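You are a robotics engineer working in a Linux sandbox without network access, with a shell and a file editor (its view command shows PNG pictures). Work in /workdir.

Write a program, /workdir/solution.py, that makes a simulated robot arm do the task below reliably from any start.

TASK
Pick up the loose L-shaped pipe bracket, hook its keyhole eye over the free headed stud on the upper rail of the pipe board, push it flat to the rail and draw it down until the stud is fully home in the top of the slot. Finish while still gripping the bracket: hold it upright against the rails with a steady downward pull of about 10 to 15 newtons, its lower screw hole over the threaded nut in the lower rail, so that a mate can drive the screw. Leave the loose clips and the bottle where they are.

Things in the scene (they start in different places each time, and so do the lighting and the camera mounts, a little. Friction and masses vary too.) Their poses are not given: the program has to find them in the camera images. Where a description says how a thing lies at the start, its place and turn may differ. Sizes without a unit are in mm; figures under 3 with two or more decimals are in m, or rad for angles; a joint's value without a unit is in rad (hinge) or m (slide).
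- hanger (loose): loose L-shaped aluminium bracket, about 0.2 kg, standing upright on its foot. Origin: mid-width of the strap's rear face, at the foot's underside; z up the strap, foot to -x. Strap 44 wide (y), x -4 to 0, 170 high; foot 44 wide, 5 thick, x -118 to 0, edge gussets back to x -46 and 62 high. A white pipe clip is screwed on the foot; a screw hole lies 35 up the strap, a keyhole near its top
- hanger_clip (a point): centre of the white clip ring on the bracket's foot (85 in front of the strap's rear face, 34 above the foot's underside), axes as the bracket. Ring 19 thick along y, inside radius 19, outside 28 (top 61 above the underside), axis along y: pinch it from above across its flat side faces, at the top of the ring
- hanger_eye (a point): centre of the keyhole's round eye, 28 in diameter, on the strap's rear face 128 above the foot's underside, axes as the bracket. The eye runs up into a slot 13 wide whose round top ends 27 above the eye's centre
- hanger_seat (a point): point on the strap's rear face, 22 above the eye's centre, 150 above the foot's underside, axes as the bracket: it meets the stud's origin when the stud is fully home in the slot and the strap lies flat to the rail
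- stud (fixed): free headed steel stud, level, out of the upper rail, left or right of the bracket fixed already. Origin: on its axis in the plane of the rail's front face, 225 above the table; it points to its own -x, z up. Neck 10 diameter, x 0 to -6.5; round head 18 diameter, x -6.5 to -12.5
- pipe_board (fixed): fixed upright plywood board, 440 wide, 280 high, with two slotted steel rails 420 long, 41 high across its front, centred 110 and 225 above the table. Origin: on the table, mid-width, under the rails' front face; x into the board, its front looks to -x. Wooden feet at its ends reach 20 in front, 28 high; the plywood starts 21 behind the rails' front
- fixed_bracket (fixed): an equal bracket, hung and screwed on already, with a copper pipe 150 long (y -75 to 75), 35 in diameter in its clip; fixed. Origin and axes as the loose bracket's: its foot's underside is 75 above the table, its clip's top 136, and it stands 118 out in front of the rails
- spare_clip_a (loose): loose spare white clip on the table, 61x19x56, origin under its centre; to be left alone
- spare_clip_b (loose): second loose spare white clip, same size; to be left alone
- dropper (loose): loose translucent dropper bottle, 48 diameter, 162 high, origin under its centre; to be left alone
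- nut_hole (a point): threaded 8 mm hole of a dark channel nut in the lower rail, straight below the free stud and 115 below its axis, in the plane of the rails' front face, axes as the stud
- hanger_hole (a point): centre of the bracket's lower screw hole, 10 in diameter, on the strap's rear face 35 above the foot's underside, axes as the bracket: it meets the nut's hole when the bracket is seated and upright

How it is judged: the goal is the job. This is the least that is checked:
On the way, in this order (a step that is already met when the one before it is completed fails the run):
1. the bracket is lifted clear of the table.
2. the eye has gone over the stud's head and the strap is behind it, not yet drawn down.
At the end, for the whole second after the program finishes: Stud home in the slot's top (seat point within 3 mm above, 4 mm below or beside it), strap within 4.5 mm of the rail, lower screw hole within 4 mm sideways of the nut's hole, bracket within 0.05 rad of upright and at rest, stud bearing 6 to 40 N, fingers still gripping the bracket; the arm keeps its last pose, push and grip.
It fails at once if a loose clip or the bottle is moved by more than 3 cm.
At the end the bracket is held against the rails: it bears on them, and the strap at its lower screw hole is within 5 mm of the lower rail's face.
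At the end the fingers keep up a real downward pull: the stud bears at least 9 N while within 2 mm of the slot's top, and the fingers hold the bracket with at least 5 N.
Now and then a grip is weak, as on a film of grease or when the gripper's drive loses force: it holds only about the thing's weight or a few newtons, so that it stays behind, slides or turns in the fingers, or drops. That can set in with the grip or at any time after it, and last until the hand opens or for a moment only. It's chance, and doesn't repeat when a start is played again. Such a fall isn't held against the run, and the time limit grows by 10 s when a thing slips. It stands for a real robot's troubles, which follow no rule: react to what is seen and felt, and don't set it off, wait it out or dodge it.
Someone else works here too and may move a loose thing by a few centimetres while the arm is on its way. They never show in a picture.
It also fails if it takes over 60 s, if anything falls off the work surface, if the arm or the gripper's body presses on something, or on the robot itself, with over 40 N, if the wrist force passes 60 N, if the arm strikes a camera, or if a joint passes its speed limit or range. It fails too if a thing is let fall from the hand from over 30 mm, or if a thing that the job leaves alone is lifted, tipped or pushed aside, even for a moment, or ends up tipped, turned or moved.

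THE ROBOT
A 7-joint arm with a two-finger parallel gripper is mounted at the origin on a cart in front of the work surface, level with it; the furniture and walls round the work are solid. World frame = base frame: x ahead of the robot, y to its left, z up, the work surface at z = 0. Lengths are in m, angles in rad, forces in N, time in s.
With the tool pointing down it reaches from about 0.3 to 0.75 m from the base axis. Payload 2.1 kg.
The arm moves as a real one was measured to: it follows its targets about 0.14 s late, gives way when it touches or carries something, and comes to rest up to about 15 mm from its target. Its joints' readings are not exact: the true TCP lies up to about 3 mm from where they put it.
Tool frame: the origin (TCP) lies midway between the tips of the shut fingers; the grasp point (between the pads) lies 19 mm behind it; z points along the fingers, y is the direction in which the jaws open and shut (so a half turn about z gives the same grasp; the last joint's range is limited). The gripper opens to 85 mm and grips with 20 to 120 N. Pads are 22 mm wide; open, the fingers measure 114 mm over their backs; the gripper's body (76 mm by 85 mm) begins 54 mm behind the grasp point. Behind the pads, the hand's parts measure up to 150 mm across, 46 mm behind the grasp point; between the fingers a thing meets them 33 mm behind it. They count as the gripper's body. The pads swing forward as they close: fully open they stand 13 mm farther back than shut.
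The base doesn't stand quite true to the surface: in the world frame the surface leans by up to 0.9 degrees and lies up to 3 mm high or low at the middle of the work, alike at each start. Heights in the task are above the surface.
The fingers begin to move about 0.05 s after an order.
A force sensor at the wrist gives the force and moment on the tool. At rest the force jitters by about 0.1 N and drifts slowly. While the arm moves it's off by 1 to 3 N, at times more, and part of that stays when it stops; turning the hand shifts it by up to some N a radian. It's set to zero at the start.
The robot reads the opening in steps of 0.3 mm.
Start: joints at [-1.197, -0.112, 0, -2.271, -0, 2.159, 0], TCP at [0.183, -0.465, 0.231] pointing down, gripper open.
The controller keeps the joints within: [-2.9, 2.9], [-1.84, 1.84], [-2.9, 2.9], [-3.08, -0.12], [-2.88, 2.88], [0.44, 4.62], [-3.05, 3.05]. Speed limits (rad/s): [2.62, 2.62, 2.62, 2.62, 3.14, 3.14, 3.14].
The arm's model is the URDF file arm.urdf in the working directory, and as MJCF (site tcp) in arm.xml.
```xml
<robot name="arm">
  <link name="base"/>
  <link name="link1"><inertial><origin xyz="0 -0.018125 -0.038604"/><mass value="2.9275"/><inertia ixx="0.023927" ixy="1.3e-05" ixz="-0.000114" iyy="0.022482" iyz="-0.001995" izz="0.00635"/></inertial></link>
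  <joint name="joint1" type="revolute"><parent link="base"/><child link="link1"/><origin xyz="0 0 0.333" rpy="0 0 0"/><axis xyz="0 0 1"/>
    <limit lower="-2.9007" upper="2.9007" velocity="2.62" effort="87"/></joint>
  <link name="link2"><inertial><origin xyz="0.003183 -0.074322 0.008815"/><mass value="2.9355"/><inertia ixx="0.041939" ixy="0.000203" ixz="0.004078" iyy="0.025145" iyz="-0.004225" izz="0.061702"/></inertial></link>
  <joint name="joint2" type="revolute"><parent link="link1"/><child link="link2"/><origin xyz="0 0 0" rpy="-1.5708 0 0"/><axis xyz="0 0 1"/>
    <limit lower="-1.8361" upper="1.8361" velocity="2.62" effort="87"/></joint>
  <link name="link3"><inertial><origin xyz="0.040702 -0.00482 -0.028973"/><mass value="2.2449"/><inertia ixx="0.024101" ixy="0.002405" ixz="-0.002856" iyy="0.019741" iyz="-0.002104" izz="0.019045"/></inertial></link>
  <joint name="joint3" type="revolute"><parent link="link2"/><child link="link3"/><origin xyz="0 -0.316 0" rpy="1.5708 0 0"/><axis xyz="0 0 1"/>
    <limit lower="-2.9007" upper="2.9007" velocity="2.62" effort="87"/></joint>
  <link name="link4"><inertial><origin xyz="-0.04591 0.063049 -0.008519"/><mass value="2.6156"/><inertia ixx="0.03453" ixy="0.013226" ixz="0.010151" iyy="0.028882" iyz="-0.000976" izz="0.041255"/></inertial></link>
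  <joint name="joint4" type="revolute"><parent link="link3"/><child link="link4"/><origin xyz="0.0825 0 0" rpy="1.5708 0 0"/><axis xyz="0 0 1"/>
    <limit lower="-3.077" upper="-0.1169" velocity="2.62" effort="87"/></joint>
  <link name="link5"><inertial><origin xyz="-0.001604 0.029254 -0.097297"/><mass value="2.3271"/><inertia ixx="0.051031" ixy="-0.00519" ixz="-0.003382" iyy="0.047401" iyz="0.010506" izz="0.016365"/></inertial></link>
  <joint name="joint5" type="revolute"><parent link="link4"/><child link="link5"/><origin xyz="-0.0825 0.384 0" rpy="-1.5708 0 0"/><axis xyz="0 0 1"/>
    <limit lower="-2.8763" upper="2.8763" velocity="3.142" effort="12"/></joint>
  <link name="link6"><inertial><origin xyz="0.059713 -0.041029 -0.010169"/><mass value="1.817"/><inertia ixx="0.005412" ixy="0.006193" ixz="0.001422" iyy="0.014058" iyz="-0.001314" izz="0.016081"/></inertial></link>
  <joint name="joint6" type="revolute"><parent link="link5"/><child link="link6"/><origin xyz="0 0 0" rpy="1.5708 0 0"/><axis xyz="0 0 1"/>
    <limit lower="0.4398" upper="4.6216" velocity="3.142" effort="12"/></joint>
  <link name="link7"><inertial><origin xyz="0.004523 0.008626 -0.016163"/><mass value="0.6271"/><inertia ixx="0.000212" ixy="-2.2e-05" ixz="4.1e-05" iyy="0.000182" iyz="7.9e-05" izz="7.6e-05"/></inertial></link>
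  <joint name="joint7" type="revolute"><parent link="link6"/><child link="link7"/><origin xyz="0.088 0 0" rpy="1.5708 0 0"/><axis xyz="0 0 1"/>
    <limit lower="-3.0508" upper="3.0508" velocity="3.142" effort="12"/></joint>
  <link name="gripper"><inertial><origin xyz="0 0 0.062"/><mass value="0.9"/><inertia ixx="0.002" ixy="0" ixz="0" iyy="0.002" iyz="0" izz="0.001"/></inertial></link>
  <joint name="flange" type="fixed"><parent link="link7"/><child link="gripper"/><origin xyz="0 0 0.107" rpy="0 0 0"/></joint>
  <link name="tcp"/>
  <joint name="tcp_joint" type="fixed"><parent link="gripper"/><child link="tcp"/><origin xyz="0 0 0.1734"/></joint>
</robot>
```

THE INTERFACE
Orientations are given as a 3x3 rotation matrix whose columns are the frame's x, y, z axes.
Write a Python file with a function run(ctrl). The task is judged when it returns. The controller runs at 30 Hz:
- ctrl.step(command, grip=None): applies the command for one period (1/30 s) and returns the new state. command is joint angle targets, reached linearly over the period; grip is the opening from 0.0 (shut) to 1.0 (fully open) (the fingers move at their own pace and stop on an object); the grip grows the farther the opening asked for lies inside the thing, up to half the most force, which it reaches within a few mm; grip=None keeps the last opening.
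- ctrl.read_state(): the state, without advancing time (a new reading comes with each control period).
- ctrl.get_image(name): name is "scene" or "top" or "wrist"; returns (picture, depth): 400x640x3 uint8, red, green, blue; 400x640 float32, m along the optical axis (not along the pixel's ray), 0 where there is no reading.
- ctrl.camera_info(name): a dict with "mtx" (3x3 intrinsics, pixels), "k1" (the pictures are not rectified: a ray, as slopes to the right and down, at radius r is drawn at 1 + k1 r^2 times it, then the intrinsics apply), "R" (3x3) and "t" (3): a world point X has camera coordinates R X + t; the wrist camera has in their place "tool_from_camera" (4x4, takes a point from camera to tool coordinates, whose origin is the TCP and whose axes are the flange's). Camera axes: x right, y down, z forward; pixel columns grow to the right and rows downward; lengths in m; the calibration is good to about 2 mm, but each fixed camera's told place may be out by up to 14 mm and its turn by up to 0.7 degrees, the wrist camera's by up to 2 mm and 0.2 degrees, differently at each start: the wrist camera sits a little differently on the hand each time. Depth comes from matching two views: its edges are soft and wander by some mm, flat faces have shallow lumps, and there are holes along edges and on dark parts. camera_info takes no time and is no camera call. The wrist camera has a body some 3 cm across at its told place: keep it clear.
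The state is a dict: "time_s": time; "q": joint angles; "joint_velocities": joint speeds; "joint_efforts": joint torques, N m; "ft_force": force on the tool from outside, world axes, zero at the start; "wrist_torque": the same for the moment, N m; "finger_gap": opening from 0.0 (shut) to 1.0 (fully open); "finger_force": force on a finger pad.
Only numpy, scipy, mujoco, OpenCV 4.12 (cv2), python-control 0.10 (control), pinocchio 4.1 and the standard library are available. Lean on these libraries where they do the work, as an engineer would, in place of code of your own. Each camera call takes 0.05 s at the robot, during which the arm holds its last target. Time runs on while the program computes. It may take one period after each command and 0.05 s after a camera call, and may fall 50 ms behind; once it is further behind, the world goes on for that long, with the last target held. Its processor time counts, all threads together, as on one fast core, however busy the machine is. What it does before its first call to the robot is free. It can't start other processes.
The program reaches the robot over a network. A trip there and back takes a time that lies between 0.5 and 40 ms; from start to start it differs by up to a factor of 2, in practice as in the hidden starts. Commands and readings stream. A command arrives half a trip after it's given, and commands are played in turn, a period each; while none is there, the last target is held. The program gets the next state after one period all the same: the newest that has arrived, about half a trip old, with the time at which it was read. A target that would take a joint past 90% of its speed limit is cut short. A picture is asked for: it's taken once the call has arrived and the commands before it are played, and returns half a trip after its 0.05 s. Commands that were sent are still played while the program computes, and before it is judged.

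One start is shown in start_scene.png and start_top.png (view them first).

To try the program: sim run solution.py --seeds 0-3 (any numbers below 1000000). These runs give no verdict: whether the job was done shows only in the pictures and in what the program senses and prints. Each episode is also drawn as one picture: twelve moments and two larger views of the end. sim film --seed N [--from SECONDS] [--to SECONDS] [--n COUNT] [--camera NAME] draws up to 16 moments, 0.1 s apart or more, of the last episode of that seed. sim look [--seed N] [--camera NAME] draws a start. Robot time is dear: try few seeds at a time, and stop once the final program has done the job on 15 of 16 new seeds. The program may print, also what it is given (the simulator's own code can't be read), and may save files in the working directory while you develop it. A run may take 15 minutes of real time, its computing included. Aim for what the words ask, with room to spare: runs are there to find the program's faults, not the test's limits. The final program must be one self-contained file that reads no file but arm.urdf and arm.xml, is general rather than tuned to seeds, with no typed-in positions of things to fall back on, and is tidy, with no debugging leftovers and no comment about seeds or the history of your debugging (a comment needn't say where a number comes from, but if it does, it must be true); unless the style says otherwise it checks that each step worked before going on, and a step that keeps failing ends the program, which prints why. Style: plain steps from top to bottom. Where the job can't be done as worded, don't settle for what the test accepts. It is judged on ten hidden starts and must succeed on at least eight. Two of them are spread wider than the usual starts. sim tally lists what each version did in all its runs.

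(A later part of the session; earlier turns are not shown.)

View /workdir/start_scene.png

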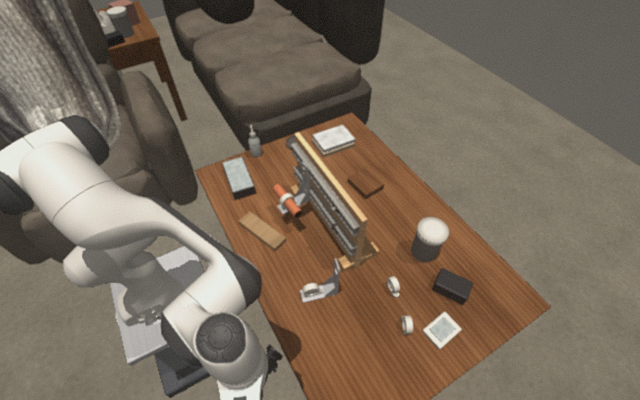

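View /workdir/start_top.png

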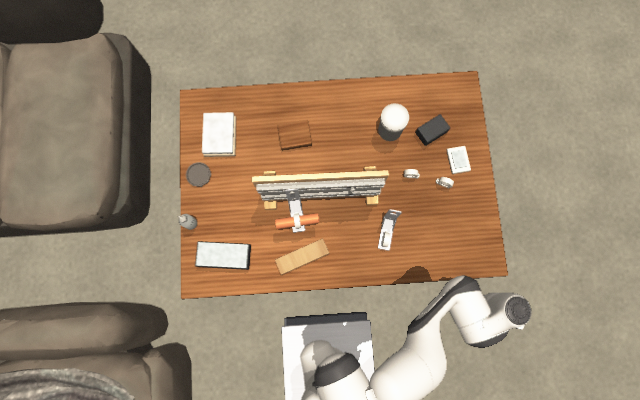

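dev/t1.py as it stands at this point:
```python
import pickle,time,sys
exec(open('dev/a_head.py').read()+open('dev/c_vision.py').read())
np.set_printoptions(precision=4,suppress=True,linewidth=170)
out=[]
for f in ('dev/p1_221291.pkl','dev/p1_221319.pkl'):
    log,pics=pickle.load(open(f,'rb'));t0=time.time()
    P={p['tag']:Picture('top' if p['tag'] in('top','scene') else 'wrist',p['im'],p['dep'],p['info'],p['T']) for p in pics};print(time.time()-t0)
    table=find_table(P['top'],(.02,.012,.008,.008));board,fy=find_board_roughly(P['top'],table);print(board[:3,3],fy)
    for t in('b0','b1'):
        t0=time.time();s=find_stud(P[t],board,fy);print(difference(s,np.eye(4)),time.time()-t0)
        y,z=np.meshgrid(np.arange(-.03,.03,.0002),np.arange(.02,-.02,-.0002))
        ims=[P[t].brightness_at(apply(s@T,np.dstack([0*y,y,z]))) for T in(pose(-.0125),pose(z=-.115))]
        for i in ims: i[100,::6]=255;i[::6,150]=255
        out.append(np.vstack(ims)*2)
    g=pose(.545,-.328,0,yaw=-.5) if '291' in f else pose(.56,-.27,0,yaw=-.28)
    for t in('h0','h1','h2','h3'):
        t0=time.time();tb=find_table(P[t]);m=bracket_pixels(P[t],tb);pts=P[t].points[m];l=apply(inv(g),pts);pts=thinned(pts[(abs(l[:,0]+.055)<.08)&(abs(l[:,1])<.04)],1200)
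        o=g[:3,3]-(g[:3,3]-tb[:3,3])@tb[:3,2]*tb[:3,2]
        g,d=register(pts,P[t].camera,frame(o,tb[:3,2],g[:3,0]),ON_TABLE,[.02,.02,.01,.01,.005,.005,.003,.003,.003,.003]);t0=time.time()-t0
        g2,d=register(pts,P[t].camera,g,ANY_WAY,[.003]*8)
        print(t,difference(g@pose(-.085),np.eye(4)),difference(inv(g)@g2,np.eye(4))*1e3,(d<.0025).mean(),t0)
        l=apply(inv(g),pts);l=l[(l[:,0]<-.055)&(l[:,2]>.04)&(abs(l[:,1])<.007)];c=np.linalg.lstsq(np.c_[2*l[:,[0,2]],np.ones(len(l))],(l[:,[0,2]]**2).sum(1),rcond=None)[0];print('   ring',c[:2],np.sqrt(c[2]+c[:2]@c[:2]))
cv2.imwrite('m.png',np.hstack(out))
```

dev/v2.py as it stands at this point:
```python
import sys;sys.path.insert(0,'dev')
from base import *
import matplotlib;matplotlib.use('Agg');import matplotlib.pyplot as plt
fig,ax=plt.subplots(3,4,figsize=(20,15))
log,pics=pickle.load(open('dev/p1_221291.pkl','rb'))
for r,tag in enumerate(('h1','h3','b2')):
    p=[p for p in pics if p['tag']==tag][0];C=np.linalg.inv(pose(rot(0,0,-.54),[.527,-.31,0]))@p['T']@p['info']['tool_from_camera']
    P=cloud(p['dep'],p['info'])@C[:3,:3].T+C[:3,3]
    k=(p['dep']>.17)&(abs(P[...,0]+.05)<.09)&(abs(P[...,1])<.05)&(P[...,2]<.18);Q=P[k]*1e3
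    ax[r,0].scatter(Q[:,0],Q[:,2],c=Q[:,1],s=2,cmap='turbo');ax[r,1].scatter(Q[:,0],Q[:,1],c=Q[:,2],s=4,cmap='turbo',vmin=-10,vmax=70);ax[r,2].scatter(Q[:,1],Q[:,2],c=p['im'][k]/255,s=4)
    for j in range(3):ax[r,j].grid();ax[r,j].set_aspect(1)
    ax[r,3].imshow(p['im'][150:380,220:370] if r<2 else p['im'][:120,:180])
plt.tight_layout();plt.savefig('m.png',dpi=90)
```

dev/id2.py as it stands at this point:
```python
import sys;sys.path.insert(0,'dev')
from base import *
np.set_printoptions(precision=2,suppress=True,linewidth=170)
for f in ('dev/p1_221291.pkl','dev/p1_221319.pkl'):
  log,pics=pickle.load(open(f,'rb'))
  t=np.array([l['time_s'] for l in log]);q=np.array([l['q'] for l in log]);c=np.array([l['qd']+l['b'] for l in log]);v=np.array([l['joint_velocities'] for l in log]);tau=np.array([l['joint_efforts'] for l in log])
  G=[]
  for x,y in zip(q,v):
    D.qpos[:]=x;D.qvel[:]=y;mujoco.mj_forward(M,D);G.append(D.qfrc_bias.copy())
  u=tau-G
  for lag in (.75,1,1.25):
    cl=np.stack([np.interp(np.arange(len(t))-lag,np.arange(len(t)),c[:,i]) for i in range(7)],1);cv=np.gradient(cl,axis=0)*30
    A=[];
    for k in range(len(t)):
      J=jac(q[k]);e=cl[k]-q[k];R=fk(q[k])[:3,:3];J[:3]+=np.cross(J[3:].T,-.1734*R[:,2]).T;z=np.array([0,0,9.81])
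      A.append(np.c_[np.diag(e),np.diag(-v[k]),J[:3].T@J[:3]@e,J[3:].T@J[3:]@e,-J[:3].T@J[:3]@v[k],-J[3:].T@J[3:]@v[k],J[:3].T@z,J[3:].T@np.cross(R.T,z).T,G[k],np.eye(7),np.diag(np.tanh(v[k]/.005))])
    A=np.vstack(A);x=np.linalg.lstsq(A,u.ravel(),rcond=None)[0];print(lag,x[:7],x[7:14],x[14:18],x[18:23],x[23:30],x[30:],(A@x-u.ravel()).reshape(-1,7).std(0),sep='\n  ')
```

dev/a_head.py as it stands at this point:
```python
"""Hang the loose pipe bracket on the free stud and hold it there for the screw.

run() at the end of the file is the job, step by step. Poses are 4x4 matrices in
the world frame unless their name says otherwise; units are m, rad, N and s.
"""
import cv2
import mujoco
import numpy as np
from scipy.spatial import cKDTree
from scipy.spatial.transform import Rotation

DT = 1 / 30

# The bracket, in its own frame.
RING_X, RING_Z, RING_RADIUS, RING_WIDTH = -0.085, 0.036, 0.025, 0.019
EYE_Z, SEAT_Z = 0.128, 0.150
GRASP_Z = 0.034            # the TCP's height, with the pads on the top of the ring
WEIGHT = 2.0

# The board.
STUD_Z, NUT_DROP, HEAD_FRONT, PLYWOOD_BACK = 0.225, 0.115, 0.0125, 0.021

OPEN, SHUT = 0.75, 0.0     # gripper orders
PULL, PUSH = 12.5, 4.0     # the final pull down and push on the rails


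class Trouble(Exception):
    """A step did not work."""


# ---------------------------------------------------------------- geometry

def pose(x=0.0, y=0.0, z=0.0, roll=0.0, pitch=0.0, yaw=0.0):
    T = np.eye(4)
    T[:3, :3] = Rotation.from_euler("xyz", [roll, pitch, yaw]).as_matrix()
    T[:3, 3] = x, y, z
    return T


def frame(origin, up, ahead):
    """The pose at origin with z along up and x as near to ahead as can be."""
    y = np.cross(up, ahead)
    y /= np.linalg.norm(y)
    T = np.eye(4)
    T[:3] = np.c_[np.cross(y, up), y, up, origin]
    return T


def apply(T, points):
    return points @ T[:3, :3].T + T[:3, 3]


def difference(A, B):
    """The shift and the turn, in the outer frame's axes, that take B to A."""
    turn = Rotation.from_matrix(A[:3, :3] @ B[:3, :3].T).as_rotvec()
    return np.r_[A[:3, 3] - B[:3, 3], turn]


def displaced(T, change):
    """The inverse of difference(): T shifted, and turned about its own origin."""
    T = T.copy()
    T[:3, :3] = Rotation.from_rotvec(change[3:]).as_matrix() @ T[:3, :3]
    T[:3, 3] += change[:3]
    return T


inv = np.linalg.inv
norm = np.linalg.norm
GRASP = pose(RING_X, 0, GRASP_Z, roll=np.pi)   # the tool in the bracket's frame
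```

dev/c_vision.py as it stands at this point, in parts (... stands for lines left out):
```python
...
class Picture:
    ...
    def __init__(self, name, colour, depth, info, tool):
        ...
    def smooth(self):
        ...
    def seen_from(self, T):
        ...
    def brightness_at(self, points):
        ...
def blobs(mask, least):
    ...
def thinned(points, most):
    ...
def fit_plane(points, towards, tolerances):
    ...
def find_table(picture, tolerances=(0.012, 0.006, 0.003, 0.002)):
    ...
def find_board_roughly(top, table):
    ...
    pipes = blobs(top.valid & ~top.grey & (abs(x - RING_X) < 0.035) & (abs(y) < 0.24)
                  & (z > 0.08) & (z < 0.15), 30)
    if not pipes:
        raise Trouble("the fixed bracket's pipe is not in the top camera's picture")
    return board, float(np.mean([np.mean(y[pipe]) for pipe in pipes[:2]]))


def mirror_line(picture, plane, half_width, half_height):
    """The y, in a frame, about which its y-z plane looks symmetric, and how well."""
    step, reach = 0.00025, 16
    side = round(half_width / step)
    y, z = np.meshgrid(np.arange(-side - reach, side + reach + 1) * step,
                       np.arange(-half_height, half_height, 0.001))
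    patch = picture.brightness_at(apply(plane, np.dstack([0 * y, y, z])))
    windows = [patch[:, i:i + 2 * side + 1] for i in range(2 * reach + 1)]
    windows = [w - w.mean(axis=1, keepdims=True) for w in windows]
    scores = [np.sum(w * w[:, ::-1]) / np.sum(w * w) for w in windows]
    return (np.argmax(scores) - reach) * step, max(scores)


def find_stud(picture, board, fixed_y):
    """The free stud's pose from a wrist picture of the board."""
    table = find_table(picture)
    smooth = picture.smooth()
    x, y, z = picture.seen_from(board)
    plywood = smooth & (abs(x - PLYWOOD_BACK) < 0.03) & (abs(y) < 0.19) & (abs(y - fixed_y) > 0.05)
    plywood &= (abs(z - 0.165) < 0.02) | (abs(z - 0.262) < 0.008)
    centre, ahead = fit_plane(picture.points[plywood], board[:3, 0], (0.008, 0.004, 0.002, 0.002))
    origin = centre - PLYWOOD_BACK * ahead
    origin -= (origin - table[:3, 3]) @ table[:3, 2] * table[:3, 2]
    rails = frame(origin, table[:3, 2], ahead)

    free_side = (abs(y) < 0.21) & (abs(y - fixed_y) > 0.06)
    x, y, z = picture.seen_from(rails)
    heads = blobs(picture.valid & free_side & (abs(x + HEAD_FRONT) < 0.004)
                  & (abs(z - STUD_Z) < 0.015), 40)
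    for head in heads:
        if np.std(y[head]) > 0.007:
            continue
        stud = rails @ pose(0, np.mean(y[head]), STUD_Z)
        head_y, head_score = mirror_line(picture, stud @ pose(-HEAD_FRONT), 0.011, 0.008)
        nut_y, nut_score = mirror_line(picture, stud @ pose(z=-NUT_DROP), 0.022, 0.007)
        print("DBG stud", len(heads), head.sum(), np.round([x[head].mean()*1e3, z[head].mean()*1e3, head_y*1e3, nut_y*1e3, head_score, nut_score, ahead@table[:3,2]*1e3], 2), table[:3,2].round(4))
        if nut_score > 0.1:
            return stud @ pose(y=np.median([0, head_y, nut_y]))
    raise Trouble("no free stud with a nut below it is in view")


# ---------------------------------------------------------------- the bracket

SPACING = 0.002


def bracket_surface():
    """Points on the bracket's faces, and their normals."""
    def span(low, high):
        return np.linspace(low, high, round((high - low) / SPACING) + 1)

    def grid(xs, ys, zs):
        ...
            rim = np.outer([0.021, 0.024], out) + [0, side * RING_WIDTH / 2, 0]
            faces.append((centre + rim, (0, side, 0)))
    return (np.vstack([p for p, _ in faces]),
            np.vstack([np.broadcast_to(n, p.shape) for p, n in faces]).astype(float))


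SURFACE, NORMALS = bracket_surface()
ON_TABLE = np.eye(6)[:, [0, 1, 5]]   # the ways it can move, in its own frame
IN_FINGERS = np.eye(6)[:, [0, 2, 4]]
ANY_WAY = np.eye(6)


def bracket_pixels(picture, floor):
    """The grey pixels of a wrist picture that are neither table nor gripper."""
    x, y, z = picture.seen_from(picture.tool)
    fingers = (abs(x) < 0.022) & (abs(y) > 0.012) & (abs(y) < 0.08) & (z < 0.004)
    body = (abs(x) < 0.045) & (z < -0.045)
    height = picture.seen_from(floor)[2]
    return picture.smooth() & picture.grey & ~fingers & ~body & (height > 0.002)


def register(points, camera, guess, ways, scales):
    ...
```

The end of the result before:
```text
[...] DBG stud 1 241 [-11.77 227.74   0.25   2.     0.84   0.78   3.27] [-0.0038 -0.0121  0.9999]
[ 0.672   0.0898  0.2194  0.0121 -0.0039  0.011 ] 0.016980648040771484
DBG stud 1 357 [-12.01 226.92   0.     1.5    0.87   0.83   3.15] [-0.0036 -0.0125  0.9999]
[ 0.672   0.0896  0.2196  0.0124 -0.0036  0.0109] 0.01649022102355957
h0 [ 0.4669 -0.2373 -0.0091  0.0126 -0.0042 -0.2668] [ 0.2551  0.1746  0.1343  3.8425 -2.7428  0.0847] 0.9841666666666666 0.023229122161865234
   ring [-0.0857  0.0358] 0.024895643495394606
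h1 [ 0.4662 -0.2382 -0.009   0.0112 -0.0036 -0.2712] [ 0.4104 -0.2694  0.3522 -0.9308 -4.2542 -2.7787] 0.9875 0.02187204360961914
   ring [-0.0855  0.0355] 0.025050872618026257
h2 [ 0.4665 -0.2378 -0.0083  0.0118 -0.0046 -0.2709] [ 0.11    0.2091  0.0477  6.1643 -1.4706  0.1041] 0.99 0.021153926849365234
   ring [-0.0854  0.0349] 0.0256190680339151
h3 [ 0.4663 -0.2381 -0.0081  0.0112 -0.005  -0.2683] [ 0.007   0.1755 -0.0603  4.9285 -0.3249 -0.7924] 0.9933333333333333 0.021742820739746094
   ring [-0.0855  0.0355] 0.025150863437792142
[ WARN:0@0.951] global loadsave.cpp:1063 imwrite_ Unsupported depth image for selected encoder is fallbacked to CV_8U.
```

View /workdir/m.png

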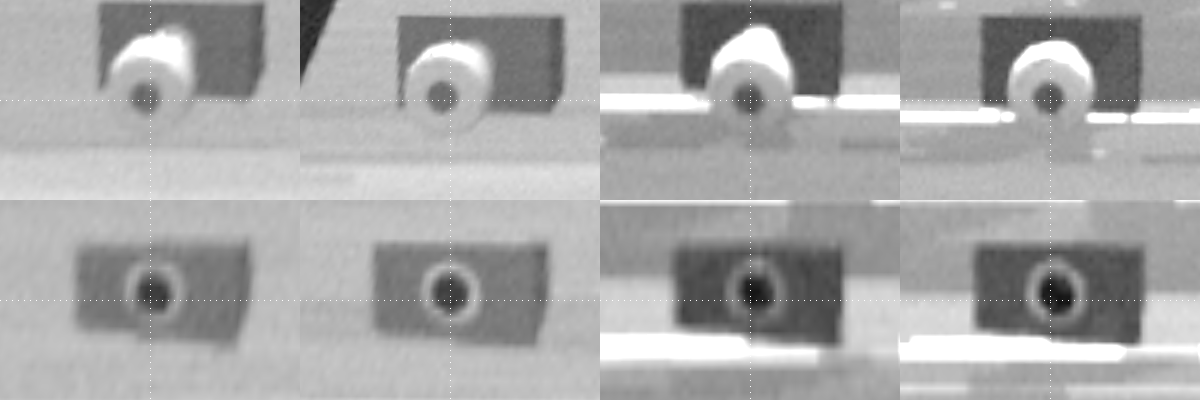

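```bash
cd /workdir; cat > dev/t2.py <<'E'
import pickle,time,sys
exec(open('dev/a_head.py').read()+open('dev/c_vision.py').read())
out=[]
for f,sg in (('dev/p1_221291.pkl',1),('dev/p1_221319.pkl',-1)):
    log,pics=pickle.load(open(f,'rb'))
    P={p['tag']:Picture('top' if p['tag'] in('top','scene') else 'wrist',p['im'],p['dep'],p['info'],p['T']) for p in pics}
    table=find_table(P['top'],(.02,.012,.008,.008));board,fy=find_board_roughly(P['top'],table)
    s=find_stud(P['b1'],board,fy)
    y,z=np.meshgrid(np.arange(-.17,.17,.0002)+sg*.11,np.arange(.03,-.145,-.0003))
    i=P['b1'].brightness_at(apply(s,np.dstack([0*y,y,z])))*2;i[100::50,::6]=255;i[::6,::50]=255;out.append(i)
cv2.imwrite('m.png',np.vstack(out).clip(0,255).astype('u1'))
E
python3 dev/t2.py
```

View /workdir/m.png

```text
DBG stud 1 350 [-12.35 226.64  -0.5    0.5    0.36   0.6    1.36] [-0.0049 -0.0091  0.9999]
DBG stud 1 357 [-12.01 226.92   0.     1.5    0.87   0.83   3.15] [-0.0036 -0.0125  0.9999]
```

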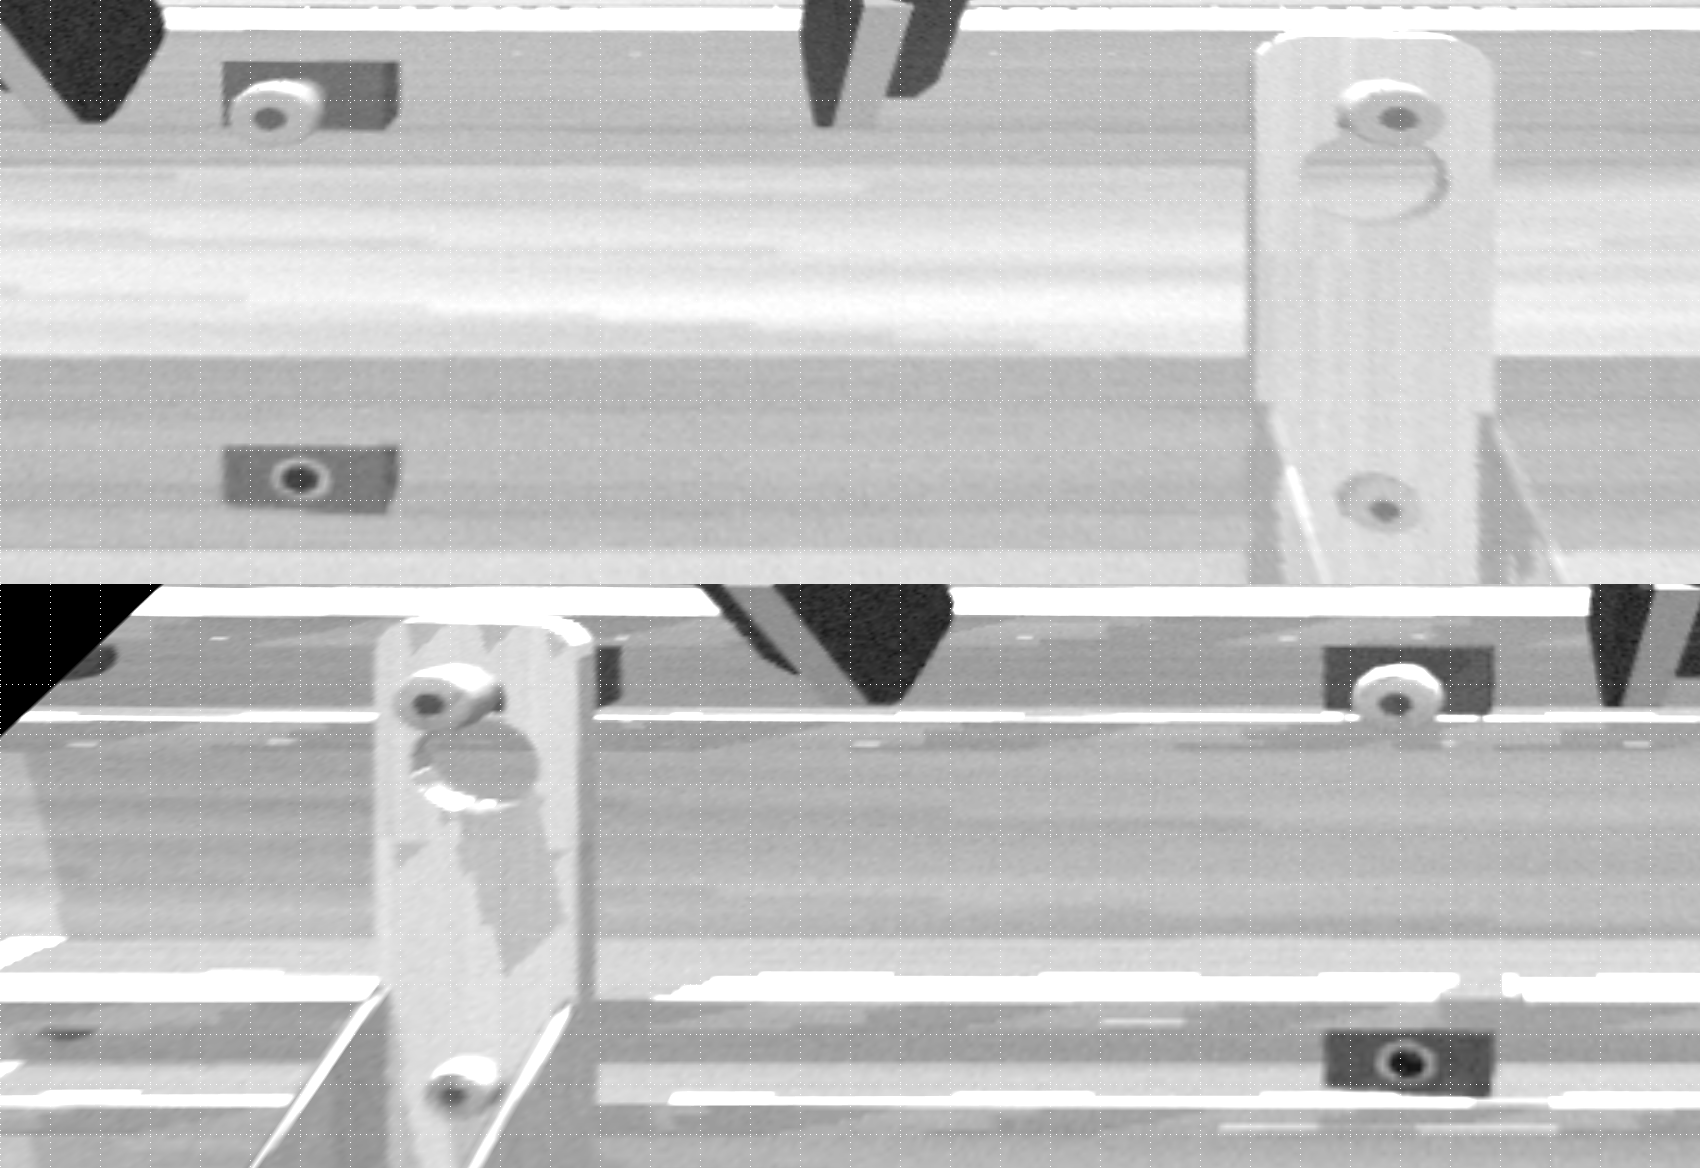

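```bash
cd /workdir; cat > dev/b_arm.py <<'E'
# ---------------------------------------------------------------- the arm

class Arm:
    """Follows tool poses closely, in spite of the joints' soft springs and friction.

    The drives act as a spring and damper on each joint plus one on the flange.
    step() works out the torque that is wanted and offsets the targets to get it.
    """

    JOINT_SPRING = np.diag([40.0, 30, 50, 25, 35, 25, 10])
    JOINT_DAMPER = np.diag([5.0, 6, 5, 5, 3, 2, 1])
    FLANGE_SPRING = np.repeat([400.0, 15], 3)
    FLANGE_DAMPER = np.repeat([37.0, 2], 3)
    FRICTION = np.array([0.9, 1.1, 0.75, 0.85, 1.07, 0.5, 0.38])
    FLANGE = np.array([0, 0, -0.1734])   # in the tool's frame

    def __init__(self, ctrl):
        self.model = mujoco.MjModel.from_xml_path("arm.xml")
        self.data = mujoco.MjData(self.model)
        self.ctrl = ctrl
        self.state = ctrl.read_state()
        self.plan = [np.array(self.state["q"])] * 5   # the latest planned joint angles
        self.command = self.plan[-1]
        self.target = self.tool()
        self.integral = np.zeros(7)
        self.grip = 1.0
        self.zero = np.zeros(6)
        self.felt = [self.reading()] * 8

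    def kinematics(self, q):
        """The tool's pose and its Jacobian."""
        self.data.qpos[:] = q
        mujoco.mj_kinematics(self.model, self.data)
        mujoco.mj_comPos(self.model, self.data)
        T, J = np.eye(4), np.zeros((6, 7))
        T[:3, :3], T[:3, 3] = self.data.site_xmat[0].reshape(3, 3), self.data.site_xpos[0]
        mujoco.mj_jacSite(self.model, self.data, J[:3], J[3:], 0)
        return T, J

    def tool(self):
        return self.kinematics(self.state["q"])[0]

    def reading(self):
        return np.r_[self.state["ft_force"], self.state["wrist_torque"]]

    def tare(self):
        self.zero = np.mean(self.felt, axis=0)

    def force(self, axes, samples=2):
        """The force on the tool since the last tare, along a frame's axes."""
        return (np.mean(self.felt[-samples:], axis=0) - self.zero)[:3] @ axes[:3, :3]

    def gap(self):
        return 0.085 * self.state["finger_gap"]

    def send(self):
        """Play the present command for one period."""
        self.state = self.ctrl.step(self.command, self.grip)
        self.felt = self.felt[1:] + [self.reading()]

    def step(self, target, wrench=np.zeros(6), free=np.zeros((6, 6))):
        """Go one period towards a tool pose while exerting a wrench at the TCP.

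        free projects on the directions in which the arm is not held to the pose.
        """
        q = self.plan[-1]
        for _ in range(2):
            T, J = self.kinematics(q)
            J_inverse = J.T @ inv(J @ J.T + 1e-5 * np.eye(6))
            elbow_up = -0.03 * q[2] * np.eye(7)[2]
            q = q + J_inverse @ (difference(target, T) - J @ elbow_up) + elbow_up
        low, high = self.model.jnt_range.T
        if np.any(q < low + 0.03) or np.any(q > high - 0.03):
            raise Trouble("the pose is out of the arm's reach")
        self.target, self.plan = target, self.plan[1:] + [q]
        plan = self.plan

        flange = J.copy()
        flange[:3] += np.cross(J[3:].T, T[:3, :3] @ self.FLANGE).T
        spring = self.JOINT_SPRING + flange.T * self.FLANGE_SPRING @ flange
        damper = self.JOINT_DAMPER + flange.T * self.FLANGE_DAMPER @ flange
        speed = (plan[4] - plan[3]) / DT
        inertia = np.zeros(7)
        mujoco.mj_crb(self.model, self.data)
        mujoco.mj_mulM(self.model, self.data, inertia, (plan[4] - 2 * plan[3] + plan[2]) / DT ** 2)

        # The reading in hand answers the plan of three periods ago.
        error = plan[1] - self.state["q"]
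        speed_error = (plan[2] - plan[0]) / (2 * DT) - self.state["joint_velocities"]
        yielded = J_inverse @ free @ J @ error
        error = error - yielded
        self.integral += DT * (4 * spring @ error + 0.5 * self.FRICTION * np.tanh(error / 0.002))
        self.integral = np.clip(self.integral, -2.5 * self.FRICTION, 2.5 * self.FRICTION)
        torque = (inertia + damper @ (speed + 0.5 * speed_error) + spring @ error + self.integral
                  + 0.8 * self.FRICTION * np.tanh(speed / 0.01 + error / 0.002) + J.T @ wrench)
        self.command = np.clip(plan[3] - yielded + np.linalg.solve(spring, torque),
                               low + 0.01, high - 0.01)
        self.send()

    def restart(self):
        """Take the pose that the arm is in as its target."""
        self.plan = [np.array(self.state["q"])] * 5
        self.target = self.tool()

    def move(self, *poses, speed=0.3, stop=None):
        """Go smoothly to the last pose, drawn towards the others on the way.

        Returns False if stop() cut the move short. Any firm bump is trouble.
        """
        path = curve(self.target, *poses)
        marks = [path(u) for u in np.linspace(0, 1, 9)]
        legs = np.array([difference(b, a) for a, b in zip(marks, marks[1:])])
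        length, turn = norm(legs[:, :3], axis=1).sum(), norm(legs[:, 3:], axis=1).sum()
        duration = max(length / speed, 2.2 * np.sqrt(length), turn / 0.8, 0.3)
        before = self.force(np.eye(4), 4)
        for t in np.linspace(0, 1, round(duration / DT) + 1)[1:]:
            self.step(path(t ** 3 * (10 - 15 * t + 6 * t * t)))
            if stop and stop():
                self.restart()
                return False
            if norm(self.force(np.eye(4)) - before) > 16:
                self.restart()
                raise Trouble("the hand bumped into something")
        return True

    def wait(self, duration):
        for _ in range(round(duration / DT)):
            self.step(self.target)

    def settle(self, within=0.001, patience=0.9):
        """Wait for the tool to come to rest on its target."""
        self.wait(0.13)
        for _ in range(round(patience / DT)):
            miss = difference(self.target, self.tool())
            still = np.max(abs(self.state["joint_velocities"])) < 0.012
            if still and norm(miss[:3]) < within and norm(miss[3:]) < 5 * within:
                return
            self.step(self.target)

    def look(self, name="wrist"):
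        colour, depth = self.ctrl.get_image(name)
        self.state = self.ctrl.read_state()
        return Picture(name, colour, depth, self.ctrl.camera_info(name), self.tool())


E
python3 - <<'E'
s=open('dev/a_head.py').read()
s=s.replace('''inv = np.linalg.inv
norm = np.linalg.norm
GRASP''','''def curve(start, *poses):
    """The Bezier curve of poses over 0..1 with these control poses."""
    changes = np.array([difference(T, start) for T in (start, *poses)])
    bezier = BPoly(changes[:, None], [0, 1])
    return lambda u: displaced(start, bezier(u))


GRASP''').replace("import numpy as np\n","import numpy as np\nfrom numpy.linalg import inv, norm\nfrom scipy.interpolate import BPoly\nfrom scipy.ndimage import distance_transform_edt\n").replace("-0.085, 0.036, 0.025","-0.085, 0.0355, 0.025")
open('dev/a_head.py','w').write(s)
s=open('dev/c_vision.py').read()
a=s.index('def mirror_line');b=s.index('def find_stud')
s=s[:a]+'''def dark_spot(picture, plane, radius):
    """The y and z of the round dark spot near a frame's origin, and its contrast."""
    step, reach = 0.00025, 20
    y, z = np.meshgrid(*[np.arange(-3 * reach, 3 * reach + 1) * step] * 2)
    patch = picture.brightness_at(apply(plane, np.dstack([0 * y, y, z])))
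    patch = np.minimum(patch, np.median(patch[np.hypot(y, z) < 0.009]))
    inner, outer = (cv2.GaussianBlur(patch, None, k * radius / step) for k in (0.5, 0.9))
    contrast = np.where(np.hypot(y, z) < reach * step, 1 - inner / (outer + 1), 0)
    best = np.argmax(contrast)
    return np.array([y.flat[best], z.flat[best]]), contrast.flat[best]


'''+s[b:]
a=s.index('        head_y, head_score');b=s.index('    raise Trouble("no free stud')
s=s[:a]+'''        socket, socket_contrast = dark_spot(picture, stud @ pose(-HEAD_FRONT), 0.003)
        hole, hole_contrast = dark_spot(picture, stud @ pose(z=-NUT_DROP), 0.004)
        print("DBG stud", len(heads), head.sum(), np.round([x[head].mean()*1e3, z[head].mean()*1e3, *socket*1e3, *hole*1e3, socket_contrast, hole_contrast, ahead@table[:3,2]*1e3], 2), table[:3,2].round(4))
        marks = [(0, 0)] + [socket] * int(socket_contrast > 0.04) + [hole] * int(hole_contrast > 0.04)
        if len(marks) > 1:
            return stud @ pose(0, *np.mean(marks, axis=0))
'''+s[b:]
s=s.replace("no free stud with a nut below it is in view","the free stud is not in view")
s=s.replace('''ON_TABLE = np.eye''','''NEAR_SURFACE = np.ones(np.ceil((BOX[1] - BOX[0]) / VOXEL).astype(int), bool)
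NEAR_SURFACE[tuple(((SURFACE - BOX[0]) / VOXEL).astype(int).T)] = False
NEAR_SURFACE = np.clip(1 - distance_transform_edt(NEAR_SURFACE) * VOXEL / 0.010, 0, 1)
ON_TABLE = np.eye''').replace("SPACING = 0.002\n","SPACING, VOXEL = 0.002, 0.003\nBOX = np.array([[-0.135, -0.039, -0.017], [0.017, 0.039, 0.187]])   # round it, with room\n")
s+='''def in_box(points, bracket, margin=0.0):
    p = apply(inv(bracket), points)
    return np.all((p > BOX[0] - margin) & (p < BOX[1] + margin), axis=1)


def best_guess(points, guesses):
    """Of many poses of the bracket, the one whose surface is nearest the most points."""
    back = inv(guesses).astype(np.float32)
    p = back[:, :3, :3] @ thinned(points, 200).T + back[:, :3, 3:] - BOX[0, :, None].astype(np.float32)
    cells = np.ravel_multi_index(tuple((p / VOXEL).astype(int).swapaxes(0, 1)),
                                 NEAR_SURFACE.shape, mode="clip")
    return guesses[np.argmax(NEAR_SURFACE.ravel()[cells].sum(axis=1))]


def spread_poses(centre, axes, shifts, turns):
    """The poses on a grid of shifts along two of a frame's axes and turns about the third."""
    grid = np.stack(np.meshgrid(shifts, shifts, turns), axis=-1).reshape(-1, 3)
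    changes = grid @ axes.T
    T = np.tile(np.eye(4), (len(grid), 1, 1))
    T[:, :3, :3], T[:, :3, 3] = Rotation.from_rotvec(changes[:, 3:]).as_matrix(), changes[:, :3]
    return centre @ T


def fit_bracket(picture, points, guess, ways):
    """Refine a guess; gives None unless the points show both the ring and the foot."""
    points = thinned(points[in_box(points, guess)], 900)
    if len(points) < 150:
        return None
    scales = (0.008, 0.008, 0.005, 0.005, 0.003, 0.003, 0.002, 0.002, 0.002)
    bracket, distances = register(points, picture.camera, guess, ways, scales)
    x, _, z = apply(inv(bracket), points[distances < 0.0025]).T
    ring, foot = np.sum((x < -0.055) & (z > 0.02)), np.sum(z < 0.008)
    print("DBG fit", len(points), len(x), ring, foot)
    return bracket if len(x) > 0.6 * len(points) and min(ring, foot) > 25 else None


def find_standing(picture, guess, reach, turn):
    """The bracket standing on the table, within a shift and a turn of a guess; or None."""
    table = find_table(picture)
    middle = inv(table) @ guess @ pose(-0.05)
    middle = table @ pose(*middle[:2, 3], yaw=np.arctan2(middle[1, 0], middle[0, 0]))
    x, y, z = picture.seen_from(middle)
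    near = (np.hypot(x, y) < 0.075 + reach) & (z > 0.002) & (z < 0.18)
    points = picture.points[bracket_pixels(picture) & near]
    if len(points) < 150:
        return None
    guesses = spread_poses(middle, ON_TABLE, np.arange(-reach, reach + 0.001, 0.008),
                           np.arange(-turn, turn + 0.01, 0.17)) @ pose(0.05)
    return fit_bracket(picture, points, best_guess(points, guesses), ON_TABLE)


def bracket_candidates(top, table, board, fixed_y):
    """Rough poses of things as tall and thin as the strap, the likeliest first."""
    x, y, z = top.seen_from(table)
    u, v, _ = top.seen_from(board)
    fixtures = (abs(u - 0.01) < 0.045) & (abs(v) < 0.245)
    fixtures |= (abs(u + 0.06) < 0.075) & (abs(v - fixed_y) < 0.095)
    usable = top.valid & ~fixtures & (x > 0.25) & (np.hypot(x, y) < 0.85) & (z > -0.03)
    arm_parts = cv2.dilate((top.valid & (z > 0.30)).astype(np.uint8), np.ones((15, 15))) > 0
    low = usable & top.grey & (z < 0.07)
    low = np.c_[x[low], y[low]]
    candidates = []
    for blob in blobs(usable & ~arm_parts & (z > 0.07), 6):
        strap = np.array([x[blob].mean(), y[blob].mean()])
        offsets = low[norm(low - strap, axis=1) < 0.14] - strap
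        # A foot is a narrow grey strip that runs out from the strap.
        yaws = np.arange(-np.pi, np.pi, 0.1)
        along = -offsets @ [np.cos(yaws), np.sin(yaws)]
        across = abs(offsets @ [-np.sin(yaws), np.cos(yaws)])
        beside = (along > 0.04) & (along < 0.11) & (across < 0.05)
        scores = np.sum(beside * np.where(across < 0.025, 1, -1), axis=0) - 0.2 * blob.sum()
        candidates.append((scores.max(), table @ pose(*strap, yaw=yaws[scores.argmax()])))
    print("DBG cand", [(round(s), T[:2, 3].round(3)) for s, T in candidates])
    return [T for _, T in sorted(candidates, key=lambda candidate: -candidate[0])]


'''
s=s.replace('def bracket_pixels(picture, floor):','def bracket_pixels(picture):').replace("that are neither table nor gripper","that are not on the gripper").replace("    height = picture.seen_from(floor)[2]\n","").replace(" & (height > 0.002)","")
open('dev/c_vision.py','w').write(s)
E
cat > dev/d_job.py <<'E'
def sh(T): return np.round(difference(T,np.eye(4))*1e3,1)
def run(ctrl):
    arm = Arm(ctrl)
    top = arm.look("top")
    table = find_table(top, (0.02, 0.012, 0.008, 0.008))
    board, fixed_y = find_board_roughly(top, table)
    cands = bracket_candidates(top, table, board, fixed_y)
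    view = board @ pose(-0.075, -np.sign(fixed_y) * 0.11 - 0.015, 0.27, pitch=-0.6) @ pose(roll=np.pi)
    up = pose(z=0.08)
    arm.move(up @ arm.target, view, speed=0.4); arm.settle(0.004)
    stud = find_stud(arm.look(), board, fixed_y)
    print(arm.state["time_s"], sh(inv(board)@stud))
    view = cands[0] @ pose(-0.02, 0, 0.21) @ GRASP
    arm.grip = OPEN
    arm.move(up @ arm.target, up @ view, view); arm.settle(0.004)
    b = find_standing(arm.look(), cands[0], 0.064, np.pi)
    print(arm.state["time_s"], sh(b))
    arm.move(b @ pose(z=0.06) @ GRASP, speed=0.2); arm.settle(0.002)
    b = find_standing(arm.look(), b, 0.048, 0.51)
    print(arm.state["time_s"], sh(b))
    arm.move(b @ GRASP, speed=0.1); arm.settle()
    b = find_standing(arm.look(), b, 0.016, 0.17)
    print(arm.state["time_s"], sh(b), sh(inv(b @ GRASP) @ arm.tool()))
    arm.grip = SHUT
    arm.wait(1)
    print(arm.gap(), arm.state["finger_force"], arm.force(b))
    held = inv(arm.tool()) @ b
    def check(tag):
        p = arm.look()
        g = p.tool @ held
        pts = p.points[bracket_pixels(p)]
        f = fit_bracket(p, pts, g, IN_FINGERS); f2 = fit_bracket(p, pts, g, ANY_WAY)
        print(tag, arm.state["time_s"], None if f is None else sh(inv(g) @ f), None if f2 is None else sh(inv(g) @ f2), arm.gap(), arm.state["finger_force"], np.mean(arm.felt,0).round(2))
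    check("shut")
    arm.move(pose(z=0.03) @ arm.target); arm.settle(0.002); check("lift")
    def at(x, z=0): return stud @ pose(x, 0, z, pitch=0.012) @ pose(z=-EYE_Z) @ inv(held)
    s0 = inv(stud) @ arm.target
    arm.move(stud @ pose(-0.3, s0[1,3], s0[2,3]) @ pose(roll=np.pi), at(-0.24, -0.065), at(-0.035, -0.065), speed=0.25); arm.settle(0.002); check("carried")
    arm.move(at(-0.022)); arm.settle(); arm.wait(0.2); check("ready"); arm.tare()
    arm.move(at(0.006), speed=0.015, stop=lambda: arm.force(stud)[0] < -3.5)
    def where(): return sh(inv(stud) @ arm.tool() @ held @ pose(z=EYE_Z))
    print("in", where(), arm.force(stud))
    if where()[0] < -6: return
    axes = np.kron(np.eye(2), stud[:3, :3])
    W = np.zeros(6); W[0] = 3
    T = arm.target
    for i in range(90):
        F = arm.force(stud)
        W[0] += DT * 2 * (PUSH + F[0])
        v = np.array([0, 0.003 * (F[1] - np.clip(F[1], -1, 1)), -0.016, 0, 0, 0])
        T = displaced(T, axes @ v * DT)
        arm.step(T, axes @ W, axes * [1, 0, 0, 0, 0, 0] @ axes.T)
        if i % 6 == 0: print(where(), F.round(1), W.round(1))
        if F[2] > 7: break
    W[2] = -7
    for i in range(100):
        F = arm.force(stud)
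        W[0] += DT * 2 * (PUSH + F[0]); W[2] += DT * 2 * (F[2] - PULL - WEIGHT)
        v = np.array([0, 0.003 * (F[1] - np.clip(F[1], -1, 1)), 0, 0, 0, 0])
        T = displaced(T, axes @ v * DT)
        arm.step(T, axes @ W, axes * [1, 0, 1, 0, 0, 0] @ axes.T)
        if i % 10 == 0: print("P", where(), F.round(1), W.round(1), ((arm.reading()-arm.zero)@axes)[3:].round(2))
    check("end")
    for i in range(45):
        arm.send()
        if i % 10 == 0: print("H", where(), arm.force(stud).round(1))
    check("end")
E
cat > dev/rec.py <<'E'


import pickle, time
_run = run
class Rec:
    def __init__(s, c): s.c = c; s.log = []; s.pics = []
    def step(s, q, g=None):
        st = s.c.step(q, g); s.log.append(dict(st, cmd=q, g=g)); return st
    def read_state(s): return s.c.read_state()
    def camera_info(s, n): return s.c.camera_info(n)
    def get_image(s, n):
        im, dep = s.c.get_image(n); s.pics.append(dict(tag=n, im=im, dep=dep, info=s.c.camera_info(n), st=s.c.read_state())); return im, dep
def run(ctrl):
    np.set_printoptions(suppress=True, linewidth=200)
    r = Rec(ctrl)
    try: _run(r)
    finally:
        n = '/workdir/dev/r_%d.pkl' % (time.time() * 10 % 1e6); pickle.dump((r.log, r.pics), open(n, 'wb')); print(n)
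E
cat > dev/show.py <<'E'
import pickle,sys,numpy as np,cv2
log,pics=pickle.load(open(sys.argv[1],'rb'));out=[]
idx=[int(a) for a in sys.argv[2:]] or range(len(pics))
for i in idx:
    p=pics[i];im=p['im'][...,::-1].copy();cv2.putText(im,'%d t=%.1f'%(i,p['st']['time_s']),(5,20),0,.6,(0,255,255),2);out.append(im)
while len(out)%3: out.append(out[0]*0)
cv2.imwrite('m.png',np.vstack([np.hstack(out[i:i+3]) for i in range(0,len(out),3)]))
E
cat dev/[a-d]_*.py dev/rec.py > dev/try.py; sim run dev/try.py --seeds 1
```

```text
seed 1: ran (22.84 s, 0.28 s of it while the program computed)
  peaks (forces smoothed over 0.04 s; joint_speed as a share of its limit): {'wrist_N': 14.5, 'joint_speed': 0.62}
  printed:
    DBG cand [(6, array([0.55 , 0.443])), (-14, array([ 0.803, -0.265])), (213, array([ 0.526, -0.309]))]
    DBG stud 1 306 [-12.   227.22  -0.25   0.75   1.5    1.25   0.19   0.21   2.29] [-0.0048 -0.0099  0.9999]
    3.1833 [   3.6 -138.8  231.6   -8.6    0.9   -0.8]
    DBG fit 900 881 103 275
    5.175 [ 540.5 -327.9   -8.2   10.9   -3.8 -478.9]
    DBG fit 900 887 192 383
    6.45 [ 539.6 -328.    -7.7   10.6   -3.5 -482.6]
    DBG fit 900 885 334 483
    7.35 [ 539.5 -326.6   -7.5   10.2   -3.3 -466.3] [ 0.2 -0.1  0.7  0.2 -1.2 15.9]
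    0.017667857142857145 58.36277103810971 [ 0.22780997  0.47274204 -0.55593455]
    DBG fit 900 840 439 358
    DBG fit 900 843 441 357
    shut 8.4167 [ 0.3  0.   0.2 -0.   0.8  0. ] [  0.4  -1.6   0.3  -0.2  -0.6 -23.2] 0.017667857142857145 58.36226862142695 [ 0.47  0.37 -0.55  0.03  0.04  0.03]
    DBG fit 900 856 474 334
    DBG fit 900 861 474 334
    lift 9.1833 [ 0.   0.  -0.4 -0.   8.2 -0. ] [ 0.  -1.5 -0.3 -1.8  7.8 -9.4] 0.017667857142857145 58.41705105349092 [ 0.19  0.37 -1.86  0.04  0.13  0.01]
    DBG fit 900 849 479 327
    DBG fit 900 853 480 327
    carried 11.45 [-0.1  0.  -0.5  0.   9.6 -0. ] [ -0.   -1.6  -0.3   5.8   8.  -26.6] 0.017667857142857145 58.431886750882995 [ 0.6   0.69 -1.85 -0.04  0.15  0.01]
    DBG fit 900 854 482 329
    DBG fit 900 859 482 329
    ready 13.3167 [-0.   0.  -0.3 -0.   6.4  0. ] [  0.   -1.4  -0.2  -1.1   5.8 -12.6] 0.017667857142857145 58.43546824141754 [ 0.13  0.75 -1.37 -0.03  0.15  0.02]
    in [ 0.1 -0.1 -1.3  1.7 17.1  1.1] [-3.75803174  0.38900756 -0.48179088]
    [ 0.3 -0.1 -1.4  1.9 17.7  1.1] [-3.8  0.4 -0.5] [3. 0. 0. 0. 0. 0.]
    [ 0.2 -0.5 -2.7  2.  17.9  0.4] [-4.9  0.5  0.6] [2.7 0.  0.  0.  0.  0. ]
    [ 0.  -0.6 -5.9  1.1 16.3 -0.1] [-4.7 -0.3  0.8] [2.4 0.  0.  0.  0.  0. ]
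    [  0.1  -0.6 -10.7   2.1  17.5  -0.4] [-4.2 -0.1  0.2] [2.2 0.  0.  0.  0.  0. ]
    [  0.1  -0.1 -12.8   1.5  17.    0.3] [-4.3  0.1  0.9] [2.2 0.  0.  0.  0.  0. ]
    [  0.1   0.2 -16.4   2.   17.2   0.2] [-4.4  0.9  0.4] [2. 0. 0. 0. 0. 0.]
    [  0.1   0.1 -20.7   1.9  17.8   0.7] [-4.4  0.9  0.5] [1.8 0.  0.  0.  0.  0. ]
    [  0.1   0.1 -23.    1.9  17.3   0.8] [-4.4  0.7  0.9] [1.6 0.  0.  0.  0.  0. ]
    [ -0.    0.3 -23.9   1.5  17.    1.1] [-5.3  1.5  4.3] [1.2 0.  0.  0.  0.  0. ]
    P [ -0.2   0.5 -24.4   1.2  16.2   1.1] [-6.5  1.9  8.3] [ 0.6  0.  -7.4  0.   0.   0. ] [0.37 1.3  0.06]
    P [ -0.6   0.7 -25.3   1.9  17.5   1. ] [-2.7  0.9 10.2] [  0.5   0.  -10.7   0.    0.    0. ] [0.01 0.26 0.02]
    P [ -0.7   0.7 -25.6   1.9  17.4   0.7] [-3.9  1.  13.3] [  0.8   0.  -12.2   0.    0.    0. ] [0.09 0.48 0.02]
    P [ -0.7   0.7 -25.6   1.8  17.4   0.7] [-4.1  1.  14.4] [  0.9   0.  -12.6   0.    0.    0. ] [0.1  0.57 0.02]
    P [ -0.7   0.8 -25.6   1.8  17.4   0.6] [-4.2  1.1 14.8] [  0.8   0.  -12.6   0.    0.    0. ] [0.09 0.63 0.02]
    P [ -0.7   0.7 -25.6   1.7  17.3   0.6] [-4.5  1.1 15.1] [  0.5   0.  -12.2   0.    0.    0. ] [0.09 0.65 0.02]
    P [ -0.7   0.8 -25.6   1.7  17.3   0.5] [-4.6  1.  15.4] [  0.2   0.  -11.7   0.    0.    0. ] [0.09 0.68 0.02]
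    P [ -0.7   0.8 -25.7   1.6  17.4   0.6] [-4.6  1.  15.5] [ -0.1   0.  -11.    0.    0.    0. ] [0.06 0.69 0.02]
    P [ -0.7   0.8 -25.7   1.6  17.4   0.7] [-4.7  0.9 15.4] [ -0.5   0.  -10.4   0.    0.    0. ] [0.07 0.7  0.01]
    P [ -0.7   0.8 -25.7   1.6  17.4   0.7] [-4.4  0.7 15.3] [-0.9  0.  -9.8  0.   0.   0. ] [0.04 0.65 0.02]
    DBG fit 900 810 465 314
    DBG fit 900 817 465 313
    end 19.9167 [  2.5   0.    3.6   0.  -37.3  -0. ] [  2.4  -1.8   3.4  -5.9 -35.  -10.2] 0.017667857142857145 60.154699484135804 [-4.31  0.1  13.58 -0.17  0.73  0.04]
    H [ -0.7   0.8 -25.6   1.5  17.2   0.7] [-4.3  0.7 14.9]
    H [ -0.7   0.8 -25.6   1.5  17.2   0.8] [-4.3  0.6 14.9]
    H [ -0.7   0.8 -25.6   1.5  17.2   0.7] [-4.5  0.6 14.9]
    H [ -0.7   0.8 -25.6   1.5  17.2   0.7] [-4.4  0.6 14.9]
    H [ -0.7   0.8 -25.6   1.5  17.2   0.8] [-4.2  0.6 14.9]
    DBG fit 900 811 460 319
    DBG fit 900 815 456 319
    end 21.4833 [  2.3   0.    3.3  -0.  -33.8  -0. ] [  2.2  -1.6   3.1 -13.5 -31.7   4.6] 0.017667857142857145 60.154515734189715 [-4.23 -0.02 13.58 -0.18  0.73  0.03]
    /workdir/dev/r_218238.pkl
seed 1 drawn, picture: /workdir/pics/film_4_1.png
1 run
```

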